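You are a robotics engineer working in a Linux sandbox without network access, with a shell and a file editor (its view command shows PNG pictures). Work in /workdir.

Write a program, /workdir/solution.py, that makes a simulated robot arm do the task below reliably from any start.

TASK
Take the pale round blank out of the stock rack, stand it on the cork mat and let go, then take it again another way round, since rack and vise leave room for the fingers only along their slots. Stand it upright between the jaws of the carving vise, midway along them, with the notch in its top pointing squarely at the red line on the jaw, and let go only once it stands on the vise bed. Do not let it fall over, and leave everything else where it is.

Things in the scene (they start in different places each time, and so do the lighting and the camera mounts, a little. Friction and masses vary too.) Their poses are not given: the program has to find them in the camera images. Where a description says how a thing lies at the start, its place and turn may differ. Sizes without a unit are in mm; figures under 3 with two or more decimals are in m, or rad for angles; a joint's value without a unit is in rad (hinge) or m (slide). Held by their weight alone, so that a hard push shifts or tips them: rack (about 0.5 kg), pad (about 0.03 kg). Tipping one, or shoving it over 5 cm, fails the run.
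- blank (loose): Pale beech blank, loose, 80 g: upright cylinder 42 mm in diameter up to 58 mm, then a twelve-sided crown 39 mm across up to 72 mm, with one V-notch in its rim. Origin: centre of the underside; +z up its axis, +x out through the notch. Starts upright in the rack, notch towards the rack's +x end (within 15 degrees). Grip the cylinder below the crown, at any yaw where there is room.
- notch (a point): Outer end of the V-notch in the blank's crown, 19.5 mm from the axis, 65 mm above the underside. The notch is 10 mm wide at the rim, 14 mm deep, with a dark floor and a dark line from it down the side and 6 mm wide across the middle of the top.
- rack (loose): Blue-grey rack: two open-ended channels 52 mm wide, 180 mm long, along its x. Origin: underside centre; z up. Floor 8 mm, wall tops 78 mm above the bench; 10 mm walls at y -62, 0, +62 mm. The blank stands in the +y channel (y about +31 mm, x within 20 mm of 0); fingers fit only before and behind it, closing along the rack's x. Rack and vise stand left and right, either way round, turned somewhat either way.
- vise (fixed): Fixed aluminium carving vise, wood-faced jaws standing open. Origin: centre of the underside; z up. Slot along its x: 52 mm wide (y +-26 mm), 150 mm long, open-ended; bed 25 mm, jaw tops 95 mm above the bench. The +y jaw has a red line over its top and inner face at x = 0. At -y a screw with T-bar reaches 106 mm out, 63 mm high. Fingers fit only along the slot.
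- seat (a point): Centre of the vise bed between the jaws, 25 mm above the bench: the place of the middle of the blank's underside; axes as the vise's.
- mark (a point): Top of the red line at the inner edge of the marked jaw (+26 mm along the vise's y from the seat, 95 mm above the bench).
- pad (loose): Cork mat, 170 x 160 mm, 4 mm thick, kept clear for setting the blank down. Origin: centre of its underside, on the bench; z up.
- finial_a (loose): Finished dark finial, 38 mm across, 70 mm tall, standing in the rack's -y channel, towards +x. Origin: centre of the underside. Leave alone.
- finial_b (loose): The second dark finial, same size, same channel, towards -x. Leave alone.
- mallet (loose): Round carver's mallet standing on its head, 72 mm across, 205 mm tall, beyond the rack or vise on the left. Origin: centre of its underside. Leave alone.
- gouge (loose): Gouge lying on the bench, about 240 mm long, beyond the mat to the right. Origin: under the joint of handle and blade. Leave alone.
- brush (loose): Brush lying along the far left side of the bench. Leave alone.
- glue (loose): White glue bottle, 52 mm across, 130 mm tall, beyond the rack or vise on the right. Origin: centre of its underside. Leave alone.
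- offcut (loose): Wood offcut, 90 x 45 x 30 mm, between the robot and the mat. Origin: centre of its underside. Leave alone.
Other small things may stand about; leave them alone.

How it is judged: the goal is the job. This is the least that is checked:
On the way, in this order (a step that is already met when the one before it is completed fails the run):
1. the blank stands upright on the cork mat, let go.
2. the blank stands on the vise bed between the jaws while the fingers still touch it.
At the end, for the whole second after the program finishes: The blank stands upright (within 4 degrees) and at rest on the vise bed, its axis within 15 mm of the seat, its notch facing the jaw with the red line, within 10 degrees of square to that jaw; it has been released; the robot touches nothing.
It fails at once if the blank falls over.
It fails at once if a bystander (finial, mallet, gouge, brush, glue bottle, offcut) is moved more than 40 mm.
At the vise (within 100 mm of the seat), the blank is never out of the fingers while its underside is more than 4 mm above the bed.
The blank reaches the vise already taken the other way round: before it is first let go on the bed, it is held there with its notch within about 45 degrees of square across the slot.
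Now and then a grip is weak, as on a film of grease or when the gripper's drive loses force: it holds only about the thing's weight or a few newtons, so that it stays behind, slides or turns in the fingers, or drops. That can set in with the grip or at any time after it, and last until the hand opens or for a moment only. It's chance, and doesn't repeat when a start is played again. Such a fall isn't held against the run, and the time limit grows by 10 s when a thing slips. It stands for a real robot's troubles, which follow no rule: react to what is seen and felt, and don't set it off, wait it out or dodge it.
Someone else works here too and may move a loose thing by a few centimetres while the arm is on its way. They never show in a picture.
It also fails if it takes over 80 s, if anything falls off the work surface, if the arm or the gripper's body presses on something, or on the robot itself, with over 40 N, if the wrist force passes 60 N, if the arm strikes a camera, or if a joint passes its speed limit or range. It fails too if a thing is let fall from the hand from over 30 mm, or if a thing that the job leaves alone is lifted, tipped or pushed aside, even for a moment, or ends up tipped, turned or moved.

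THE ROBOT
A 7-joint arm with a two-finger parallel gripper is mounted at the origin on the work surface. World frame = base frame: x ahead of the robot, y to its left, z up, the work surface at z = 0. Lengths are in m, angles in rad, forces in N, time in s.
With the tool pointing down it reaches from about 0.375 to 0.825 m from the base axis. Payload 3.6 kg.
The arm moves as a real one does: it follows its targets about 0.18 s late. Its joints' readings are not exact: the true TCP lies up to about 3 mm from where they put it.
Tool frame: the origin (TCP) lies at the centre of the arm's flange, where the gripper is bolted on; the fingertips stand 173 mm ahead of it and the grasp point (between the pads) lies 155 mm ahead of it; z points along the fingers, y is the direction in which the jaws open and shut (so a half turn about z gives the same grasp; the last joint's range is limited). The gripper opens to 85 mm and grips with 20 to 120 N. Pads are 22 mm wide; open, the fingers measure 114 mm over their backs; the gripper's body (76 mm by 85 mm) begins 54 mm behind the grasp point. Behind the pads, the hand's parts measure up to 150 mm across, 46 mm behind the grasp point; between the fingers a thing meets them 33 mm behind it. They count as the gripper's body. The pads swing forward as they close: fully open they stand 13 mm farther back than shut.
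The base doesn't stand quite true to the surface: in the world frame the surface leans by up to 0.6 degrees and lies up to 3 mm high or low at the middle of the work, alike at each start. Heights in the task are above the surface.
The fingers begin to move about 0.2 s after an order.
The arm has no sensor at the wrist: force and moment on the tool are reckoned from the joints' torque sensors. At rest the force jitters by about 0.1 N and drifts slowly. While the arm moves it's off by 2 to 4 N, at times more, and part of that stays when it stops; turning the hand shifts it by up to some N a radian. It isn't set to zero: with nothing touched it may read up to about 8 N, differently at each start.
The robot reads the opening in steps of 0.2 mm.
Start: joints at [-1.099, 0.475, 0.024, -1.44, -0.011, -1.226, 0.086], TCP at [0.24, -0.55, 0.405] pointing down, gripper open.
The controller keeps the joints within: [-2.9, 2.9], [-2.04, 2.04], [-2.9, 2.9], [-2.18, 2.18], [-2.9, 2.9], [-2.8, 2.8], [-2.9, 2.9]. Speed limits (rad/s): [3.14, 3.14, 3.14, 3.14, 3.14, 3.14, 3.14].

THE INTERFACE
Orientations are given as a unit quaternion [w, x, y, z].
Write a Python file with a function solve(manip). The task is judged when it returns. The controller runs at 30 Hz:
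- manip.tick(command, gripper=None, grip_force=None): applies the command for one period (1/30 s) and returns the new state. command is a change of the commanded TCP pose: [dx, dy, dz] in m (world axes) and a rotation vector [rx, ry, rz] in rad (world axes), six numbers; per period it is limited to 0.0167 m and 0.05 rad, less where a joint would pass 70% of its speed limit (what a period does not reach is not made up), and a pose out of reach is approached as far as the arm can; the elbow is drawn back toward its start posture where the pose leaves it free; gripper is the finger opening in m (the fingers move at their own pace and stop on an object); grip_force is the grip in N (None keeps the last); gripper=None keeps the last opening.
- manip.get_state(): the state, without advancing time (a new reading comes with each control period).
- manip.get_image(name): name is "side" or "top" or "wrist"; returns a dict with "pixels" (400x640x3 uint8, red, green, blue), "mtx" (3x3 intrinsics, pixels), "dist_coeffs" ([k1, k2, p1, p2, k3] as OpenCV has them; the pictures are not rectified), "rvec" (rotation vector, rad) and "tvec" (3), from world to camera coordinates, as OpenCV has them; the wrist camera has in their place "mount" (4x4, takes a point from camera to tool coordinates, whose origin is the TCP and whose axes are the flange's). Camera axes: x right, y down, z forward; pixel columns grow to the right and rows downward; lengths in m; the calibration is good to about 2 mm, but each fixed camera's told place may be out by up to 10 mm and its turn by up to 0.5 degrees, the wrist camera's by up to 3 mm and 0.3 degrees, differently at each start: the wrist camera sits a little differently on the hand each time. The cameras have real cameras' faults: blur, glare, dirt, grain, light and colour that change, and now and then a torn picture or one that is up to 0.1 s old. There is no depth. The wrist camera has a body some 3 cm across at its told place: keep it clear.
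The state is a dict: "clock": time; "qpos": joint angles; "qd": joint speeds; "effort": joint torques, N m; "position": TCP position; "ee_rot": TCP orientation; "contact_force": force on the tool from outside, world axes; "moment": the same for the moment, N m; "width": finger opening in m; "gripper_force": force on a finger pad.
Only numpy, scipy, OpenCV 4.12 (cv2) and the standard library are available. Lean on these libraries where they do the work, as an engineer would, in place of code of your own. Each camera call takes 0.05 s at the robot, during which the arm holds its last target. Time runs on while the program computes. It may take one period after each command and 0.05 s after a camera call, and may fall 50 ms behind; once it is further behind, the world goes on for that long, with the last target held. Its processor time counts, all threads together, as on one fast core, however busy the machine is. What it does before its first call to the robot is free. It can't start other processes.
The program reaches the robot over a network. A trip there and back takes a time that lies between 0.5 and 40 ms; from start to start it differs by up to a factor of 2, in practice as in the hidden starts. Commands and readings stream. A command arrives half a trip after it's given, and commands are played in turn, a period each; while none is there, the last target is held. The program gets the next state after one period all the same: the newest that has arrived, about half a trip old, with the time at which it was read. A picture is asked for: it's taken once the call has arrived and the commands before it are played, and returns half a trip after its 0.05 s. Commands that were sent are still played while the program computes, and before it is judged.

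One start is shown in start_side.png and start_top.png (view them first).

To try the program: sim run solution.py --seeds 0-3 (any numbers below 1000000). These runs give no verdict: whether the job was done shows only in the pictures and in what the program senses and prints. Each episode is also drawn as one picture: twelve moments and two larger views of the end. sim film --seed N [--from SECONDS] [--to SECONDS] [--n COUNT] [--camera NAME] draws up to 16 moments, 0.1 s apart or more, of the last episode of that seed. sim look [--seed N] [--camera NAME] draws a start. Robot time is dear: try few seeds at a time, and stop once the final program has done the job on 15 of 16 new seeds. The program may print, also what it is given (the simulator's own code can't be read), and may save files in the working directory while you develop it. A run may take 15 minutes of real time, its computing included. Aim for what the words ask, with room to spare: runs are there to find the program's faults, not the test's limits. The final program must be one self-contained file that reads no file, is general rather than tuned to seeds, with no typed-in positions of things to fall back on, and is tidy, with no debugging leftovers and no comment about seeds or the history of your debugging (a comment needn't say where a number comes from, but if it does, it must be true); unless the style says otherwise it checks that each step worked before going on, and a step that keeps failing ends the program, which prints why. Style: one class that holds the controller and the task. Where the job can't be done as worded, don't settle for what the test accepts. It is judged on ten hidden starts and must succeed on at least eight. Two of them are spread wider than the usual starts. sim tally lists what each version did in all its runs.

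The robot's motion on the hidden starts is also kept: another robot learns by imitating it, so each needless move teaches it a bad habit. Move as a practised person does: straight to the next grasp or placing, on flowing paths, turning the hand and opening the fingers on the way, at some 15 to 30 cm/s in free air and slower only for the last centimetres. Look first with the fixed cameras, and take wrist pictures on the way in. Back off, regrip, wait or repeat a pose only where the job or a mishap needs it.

View /workdir/start_side.png

View /workdir/start_top.png

```bash
cd /workdir; ls -la; sim --help; python3 --version; nproc
```

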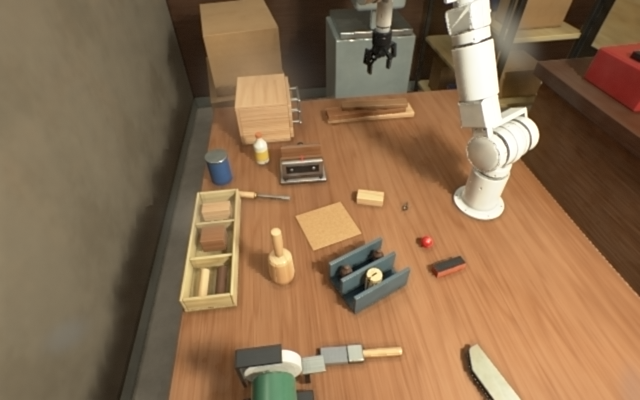

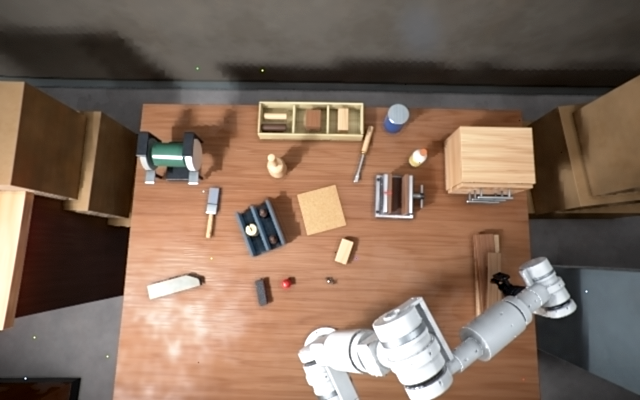

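```text
total 588
drwxr-xr-x  3 agent agent   4096 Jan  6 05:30 .
drwxr-xr-x 23 root  root    4096 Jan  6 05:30 ..
drwxr-xr-x  2 agent agent   4096 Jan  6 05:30 pics
-rw-r--r--  1 agent agent 282997 Jan  1  1970 start_side.png
-rw-r--r--  1 agent agent 299383 Jan  1  1970 start_top.png
usage: sim [-h] {run,look,film,tally} ...

positional arguments:
  {run,look,film,tally}

options:
  -h, --help            show this help message and exit
Python 3.13.15
4
```

```bash
cd /workdir; for c in run look film tally; do sim $c --help; done; ls pics; python3 -c "import cv2,scipy,numpy;print(cv2.__version__,scipy.__version__,numpy.__version__)"; python3 -c "import matplotlib"
```

```text
usage: sim run [-h] [--seeds SEEDS] [--film] program

positional arguments:
  program

options:
  -h, --help     show this help message and exit
  --seeds SEEDS
  --film
usage: sim look [-h] [--seed SEED] [--camera CAMERA]

options:
  -h, --help       show this help message and exit
  --seed SEED
  --camera CAMERA
usage: sim film [-h] [--seed SEED] [--from START] [--to STOP] [--n N]
                [--camera CAMERA]

options:
  -h, --help       show this help message and exit
  --seed SEED
  --from START
  --to STOP
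  --n N
  --camera CAMERA
usage: sim tally [-h] [program]

positional arguments:
  program

options:
  -h, --help  show this help message and exit
4.12.0 1.16.1 2.3.5
Traceback (most recent call last):
  File "<string>", line 1, in <module>
    import matplotlib
ModuleNotFoundError: No module named 'matplotlib'
```

```bash
cd /workdir; mkdir -p dev data; cat > dev/cap.py <<'E'
import numpy as np, pickle, time, os
def solve(manip):
    s=manip.get_state()
    out={'state':s,'imgs':[]}
    for k in range(2):
        for n in ('top','side','wrist'):
            out['imgs'].append((n,manip.get_image(n)))
    i=0
    while os.path.exists(f'data/cap{i}.pkl'): i+=1
    pickle.dump(out,open(f'data/cap{i}.pkl','wb'))
    print(i, os.getcwd())
    print(s)
    for n,im in out['imgs'][:3]:
        print(n,{k:v for k,v in im.items() if k!='pixels'})
E
time sim run dev/cap.py --seeds 0-1; ls data pics
```

```text
seed 0: ran (1.78 s)
  peaks (forces smoothed over 0.04 s; joint_speed as a share of its limit): {'wrist_N': 0.11, 'joint_speed': 0.0}
  printed:
    1 /workdir
    {'clock': 0.0, 'qpos': array([-1.09552755,  0.47555061,  0.02643694, -1.44041944, -0.00814587,
           -1.2242041 ,  0.08484701]), 'qd': array([-0.00137726, -0.00100295, -0.00138889,  0.00099565,  0.00042169,
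            0.00174375,  0.00017745]), 'effort': array([ -1.4399495 , -49.60956623,  -3.67286674,  19.71071142,
            -1.87263748,   0.18280909,   0.05077364]), 'position': array([ 0.24343495, -0.54874989,  0.40427993]), 'ee_rot': array([-0.00158046,  0.83817981, -0.54538891,  0.00174641]), 'contact_force': array([ 1.77540901,  1.12450075, -1.73759591]), 'moment': array([ 0.17911444, -0.2217882 ,  0.03933157]), 'gripper_force': 0.0, 'width': 0.08543999999999999}
    top {'mtx': array([[363.35555556,   0.        , 319.5       ],
           [  0.        , 363.35555556, 199.5       ],
           [  0.        ,   0.        ,   1.        ]]), 'dist_coeffs': array([-0.05,  0.06,  0.  ,  0.  ,  0.  ]), 'rvec': array([ 2.12791475, -2.14959564,  0.17222202]), 'tvec': array([0.02468562, 0.5691101 , 1.34372881])}
    side {'mtx': array([[365.28888889,   0.        , 319.5       ],
           [  0.        , 365.28888889, 199.5       ],
           [  0.        ,   0.        ,   1.        ]]), 'dist_coeffs': array([-0.05,  0.06,  0.  ,  0.  ,  0.  ]), 'rvec': array([ 0.10184327,  2.86292417, -1.18187472]), 'tvec': array([0.55694676, 0.01589179, 1.24820075])}
    wrist {'mtx': array([[388.57,   0.  , 314.81],
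           [  0.  , 388.52, 204.15],
           [  0.  ,   0.  ,   1.  ]]), 'dist_coeffs': array([-0.04981,  0.05189, -0.00034,  0.00079, -0.01515]), 'mount': array([[-1.03633003e-04, -9.58484370e-01, -2.85145054e-01,
             7.28212409e-02],
           [ 9.99999877e-01,  3.90069287e-05, -4.94557137e-04,
            -1.06376220e-03],
           [ 4.85147919e-04, -2.85145071e-01,  9.58484248e-01,
             3.08040525e-02],
           [ 0.00000000e+00,  0.00000000e+00,  0.00000000e+00,
             1.00000000e+00]])}
seed 1: ran (1.75 s)
  peaks (forces smoothed over 0.04 s; joint_speed as a share of its limit): {'wrist_N': 0.11, 'joint_speed': 0.0}
  printed:
    0 /workdir
    {'clock': 0.0, 'qpos': array([-1.09552487,  0.47555307,  0.02643321, -1.44042211, -0.00814512,
           -1.22419701,  0.08484172]), 'qd': array([-0.00117703, -0.00049444,  0.00122351,  0.0021802 ,  0.00059357,
            0.0007044 ,  0.00056974]), 'effort': array([  0.8306014 , -49.14817232,  -1.86840696,  18.53483479,
            -0.98991817,  -0.21029165,  -0.05686171]), 'position': array([ 0.24343513, -0.54875023,  0.40427761]), 'ee_rot': array([-0.00157959,  0.83818101, -0.54538706,  0.00174704]), 'contact_force': array([-0.46461488, -2.70321472, -0.49207388]), 'moment': array([-0.02465381,  0.00884144, -0.06311784]), 'gripper_force': 0.0, 'width': 0.08543999999999999}
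    top {'mtx': array([[363.35555556,   0.        , 319.5       ],
           [  0.        , 363.35555556, 199.5       ],
           [  0.        ,   0.        ,   1.        ]]), 'dist_coeffs': array([-0.05,  0.06,  0.  ,  0.  ,  0.  ]), 'rvec': array([ 2.10941608, -2.15295846,  0.17179341]), 'tvec': array([0.05153972, 0.55935173, 1.36044092])}
    side {'mtx': array([[365.28888889,   0.        , 319.5       ],
           [  0.        , 365.28888889, 199.5       ],
           [  0.        ,   0.        ,   1.        ]]), 'dist_coeffs': array([-0.05,  0.06,  0.  ,  0.  ,  0.  ]), 'rvec': array([ 0.17421722,  2.87683519, -1.18222027]), 'tvec': array([ 0.55178215, -0.01636497,  1.27003713])}
    wrist {'mtx': array([[388.57,   0.  , 314.81],
           [  0.  , 388.52, 204.15],
           [  0.  ,   0.  ,   1.  ]]), 'dist_coeffs': array([-0.04981,  0.05189, -0.00034,  0.00079, -0.01515]), 'mount': array([[-1.03633003e-04, -9.58484370e-01, -2.85145054e-01,
             7.28212851e-02],
           [ 9.99999877e-01,  3.90069287e-05, -4.94557137e-04,
            -1.06375723e-03],
           [ 4.85147919e-04, -2.85145071e-01,  9.58484248e-01,
             3.08029148e-02],
           [ 0.00000000e+00,  0.00000000e+00,  0.00000000e+00,
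             1.00000000e+00]])}
2 run
data:
cap0.pkl
cap1.pkl

pics:

real	0m5.363s
user	0m0.020s
sys	0m0.011s
```

```bash
cd /workdir; cat > dev/cap.py <<'E'
import numpy as np, pickle, time, os
def solve(manip):
    s=manip.get_state()
    out={'state':s,'imgs':[]}
    for k in range(2):
        for n in ('top','side','wrist'):
            out['imgs'].append((n,manip.get_image(n)))
    key=int(abs(out['imgs'][0][1]['tvec'][0])*1e7)
    pickle.dump(out,open(f'data/cap_{key}.pkl','wb'))
    print('key',key)
E
rm data/*; sim run dev/cap.py --seeds 0-23 | grep -E "seed|key" | paste - - | tee data/keys.txt; python3 - <<'E'
import re,os
for l in open('data/keys.txt'):
    m=re.search(r'seed (\d+).*key (\d+)',l); os.rename(f'data/cap_{m[2]}.pkl',f'data/cap{m[1]}.pkl')
import pickle,cv2,numpy as np
for c,ci in (('top',0),('side',1)):
  for b in range(2):
    ims=[pickle.load(open(f'data/cap{i}.pkl','rb'))['imgs'][ci][1]['pixels'][...,::-1] for i in range(b*12,b*12+12)]
    ims=[cv2.resize(im[90:320,170:500],None,fx=1.5,fy=1.5) if ci==0 else cv2.resize(im[110:340,180:510],None,fx=1.5,fy=1.5) for im in ims]
    cv2.imwrite(f'data/{c}{b}.png',np.vstack([np.hstack(ims[i*4:i*4+4]) for i in range(3)]))
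cv2.imwrite('data/w.png',pickle.load(open(f'data/cap0.pkl','rb'))['imgs'][2][1]['pixels'][...,::-1])
E
```

View /workdir/data/top0.png

View /workdir/data/top1.png

View /workdir/data/side0.png

View /workdir/data/w.png

```text
seed 0: ran (1.78 s)	    key 246856
seed 1: ran (1.75 s)	    key 515397
seed 2: ran (1.74 s)	    key 123866
seed 3: ran (1.72 s)	    key 286037
seed 4: ran (1.77 s)	    key 347785
seed 5: ran (1.74 s)	    key 317978
seed 6: ran (1.78 s)	    key 65693
seed 7: ran (1.72 s)	    key 258336
seed 8: ran (1.81 s)	    key 40655
seed 9: ran (1.77 s)	    key 440632
seed 10: ran (1.72 s)	    key 49298
seed 11: ran (1.81 s)	    key 444739
seed 12: ran (1.77 s)	    key 242843
seed 13: ran (1.81 s)	    key 420838
seed 14: ran (1.77 s)	    key 129588
seed 15: ran (1.8 s)	    key 382311
seed 16: ran (1.78 s)	    key 455455
seed 17: ran (1.72 s)	    key 438079
seed 18: ran (1.75 s)	    key 333224
seed 19: ran (1.72 s)	    key 229374
seed 20: ran (1.75 s)	    key 27817
seed 21: ran (1.76 s)	    key 307477
seed 22: ran (1.72 s)	    key 452400
seed 23: ran (1.76 s)	    key 135824
```

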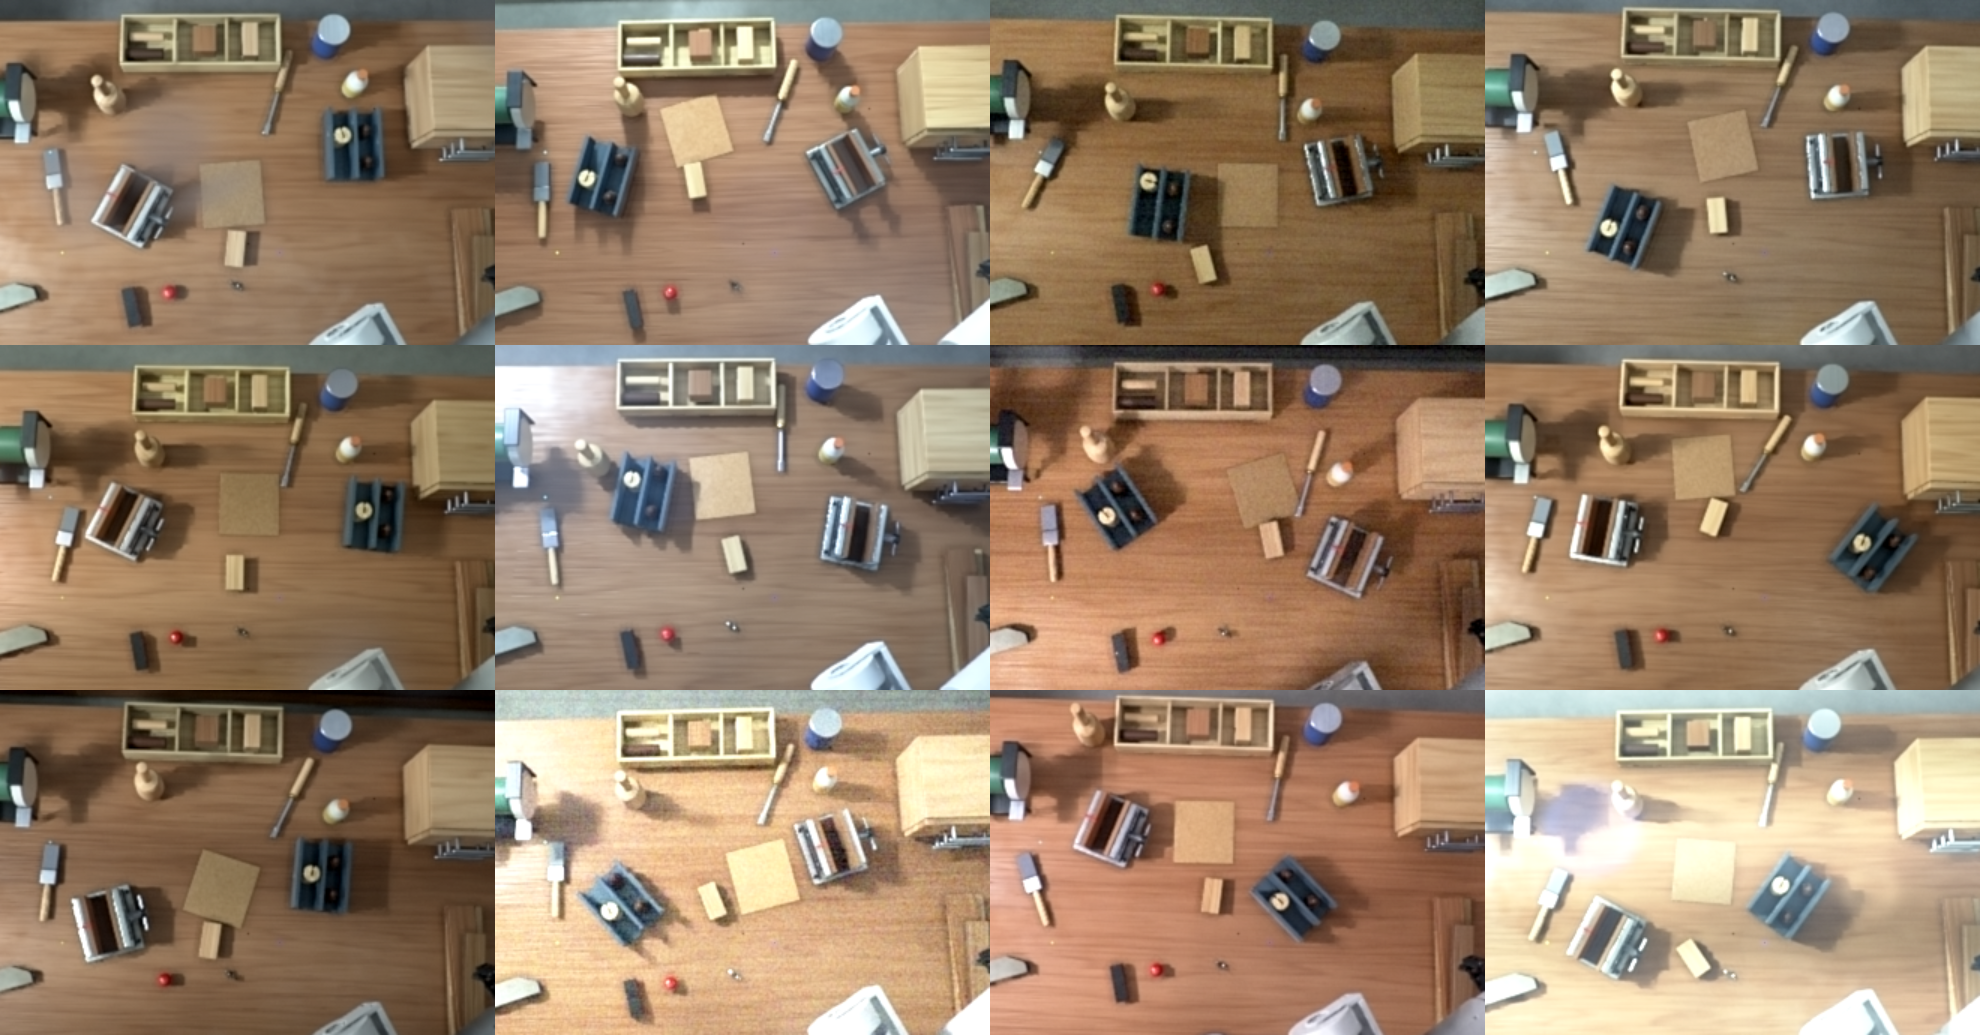

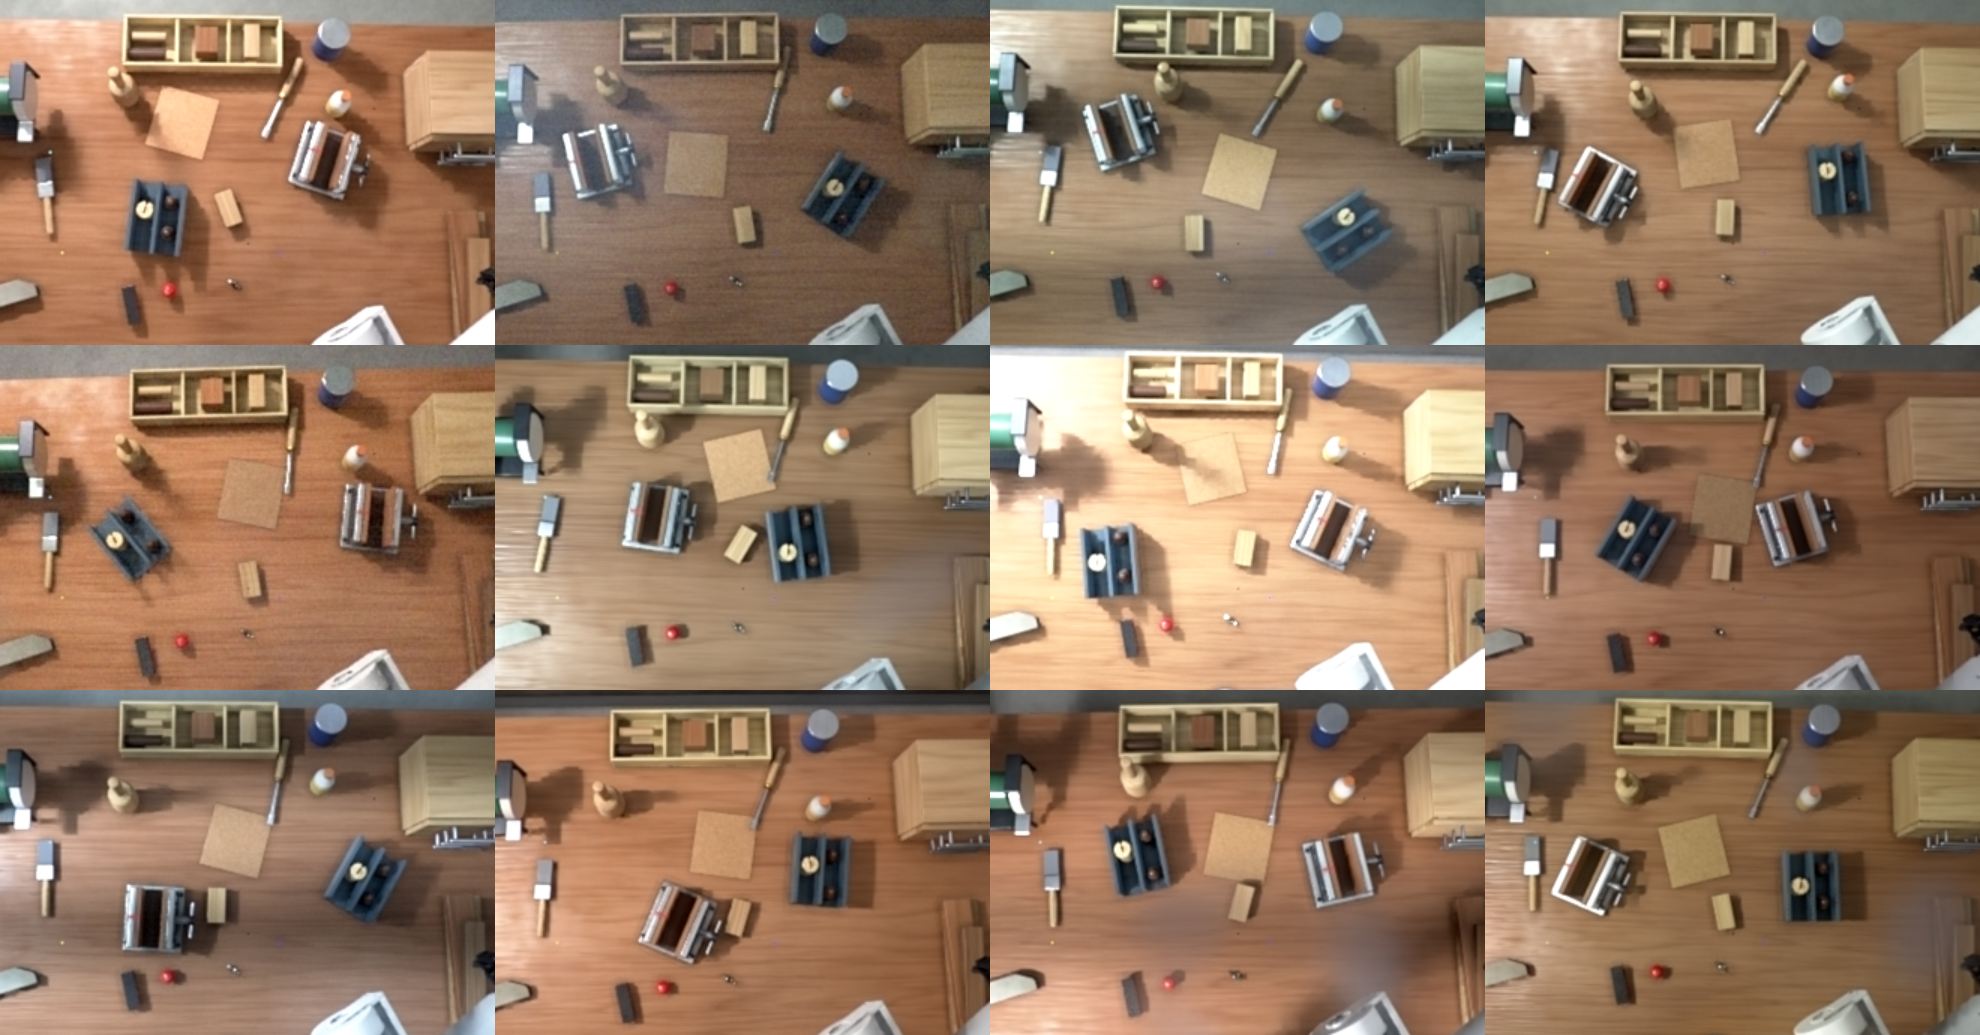

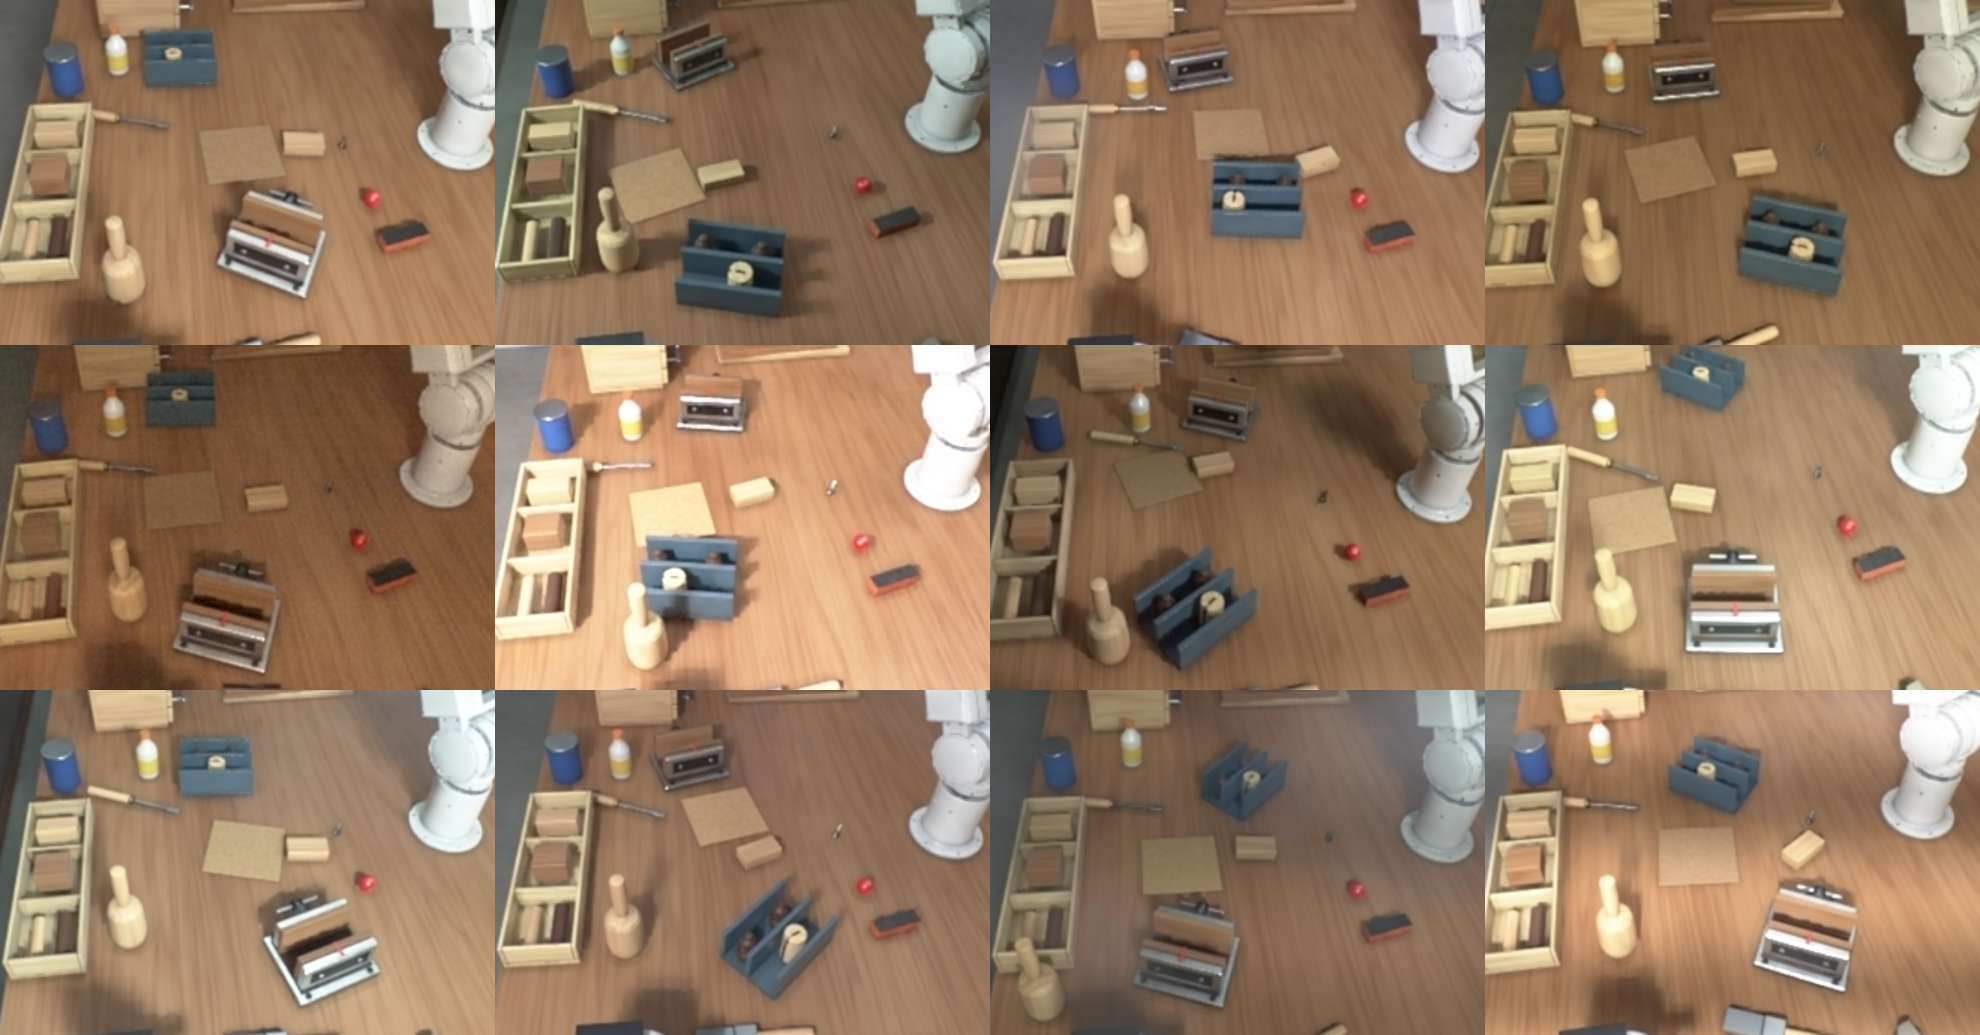

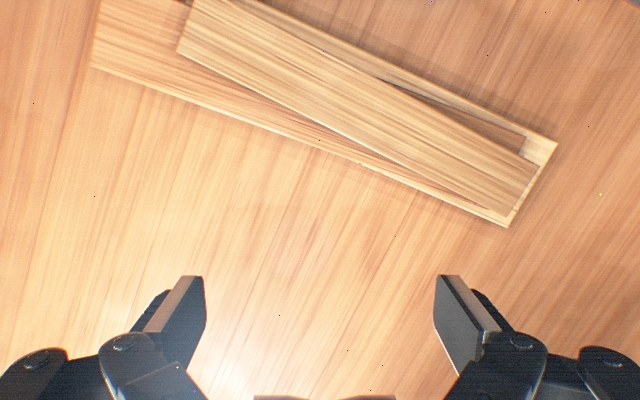

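```bash
cd /workdir; cat > dev/u.py <<'E'
import numpy as np, cv2, pickle
def load(i): return pickle.load(open(f'/workdir/data/cap{i}.pkl','rb'))
def rect(im,z,x0=0.2,x1=1.0,y0=-0.7,y1=0.6,res=0.001):
    xs=np.arange(x1,x0,-res); ys=np.arange(y1,y0,-res)
    X,Y=np.meshgrid(xs,ys,indexing='ij')
    P=np.stack([X,Y,np.full_like(X,z)],-1)@cv2.Rodrigues(im['rvec'])[0].T+im['tvec']
    u=P[...,:2]/P[...,2:]; r2=(u**2).sum(-1,keepdims=True); k=im['dist_coeffs']
    u=u*(1+k[0]*r2+k[1]*r2*r2); K=im['mtx']
    return cv2.remap(im['pixels'],(u[...,0]*K[0,0]+K[0,2]).astype('f4'),(u[...,1]*K[1,1]+K[1,2]).astype('f4'),cv2.INTER_CUBIC)
E
python3 - <<'E'
import sys; sys.path.insert(0,'dev')
from u import *
o=[]
for s in (1,5):
    d=load(s)
    r=rect(d['imgs'][0][1],0.0)[...,::-1].copy()
    for x in np.arange(0.2,1.01,0.1):
        cv2.line(r,(0,int((1-x)*1000)),(1300,int((1-x)*1000)),(0,255,0),1); cv2.putText(r,f'{x:.1f}',(0,int((1-x)*1000)),0,0.5,(255,255,255))
    for y in np.arange(-0.7,0.61,0.1):
        cv2.line(r,(int((0.6-y)*1000),0),(int((0.6-y)*1000),800),(0,255,0),1); cv2.putText(r,f'{y:.1f}',(int((0.6-y)*1000),15),0,0.5,(255,255,255))
    o.append(r)
    for k in (0,1):
        im=d['imgs'][k][1]; R=cv2.Rodrigues(im['rvec'])[0]; print(-R.T@im['tvec'])
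cv2.imwrite('data/a.png',np.vstack(o))
E
```

View /workdir/data/a.png

```text
[0.32604742 0.03364936 1.43488362]
[0.6345728  0.83722175 0.90227644]
[0.33811676 0.04419227 1.42542793]
[0.61536584 0.83351439 0.90985983]
```

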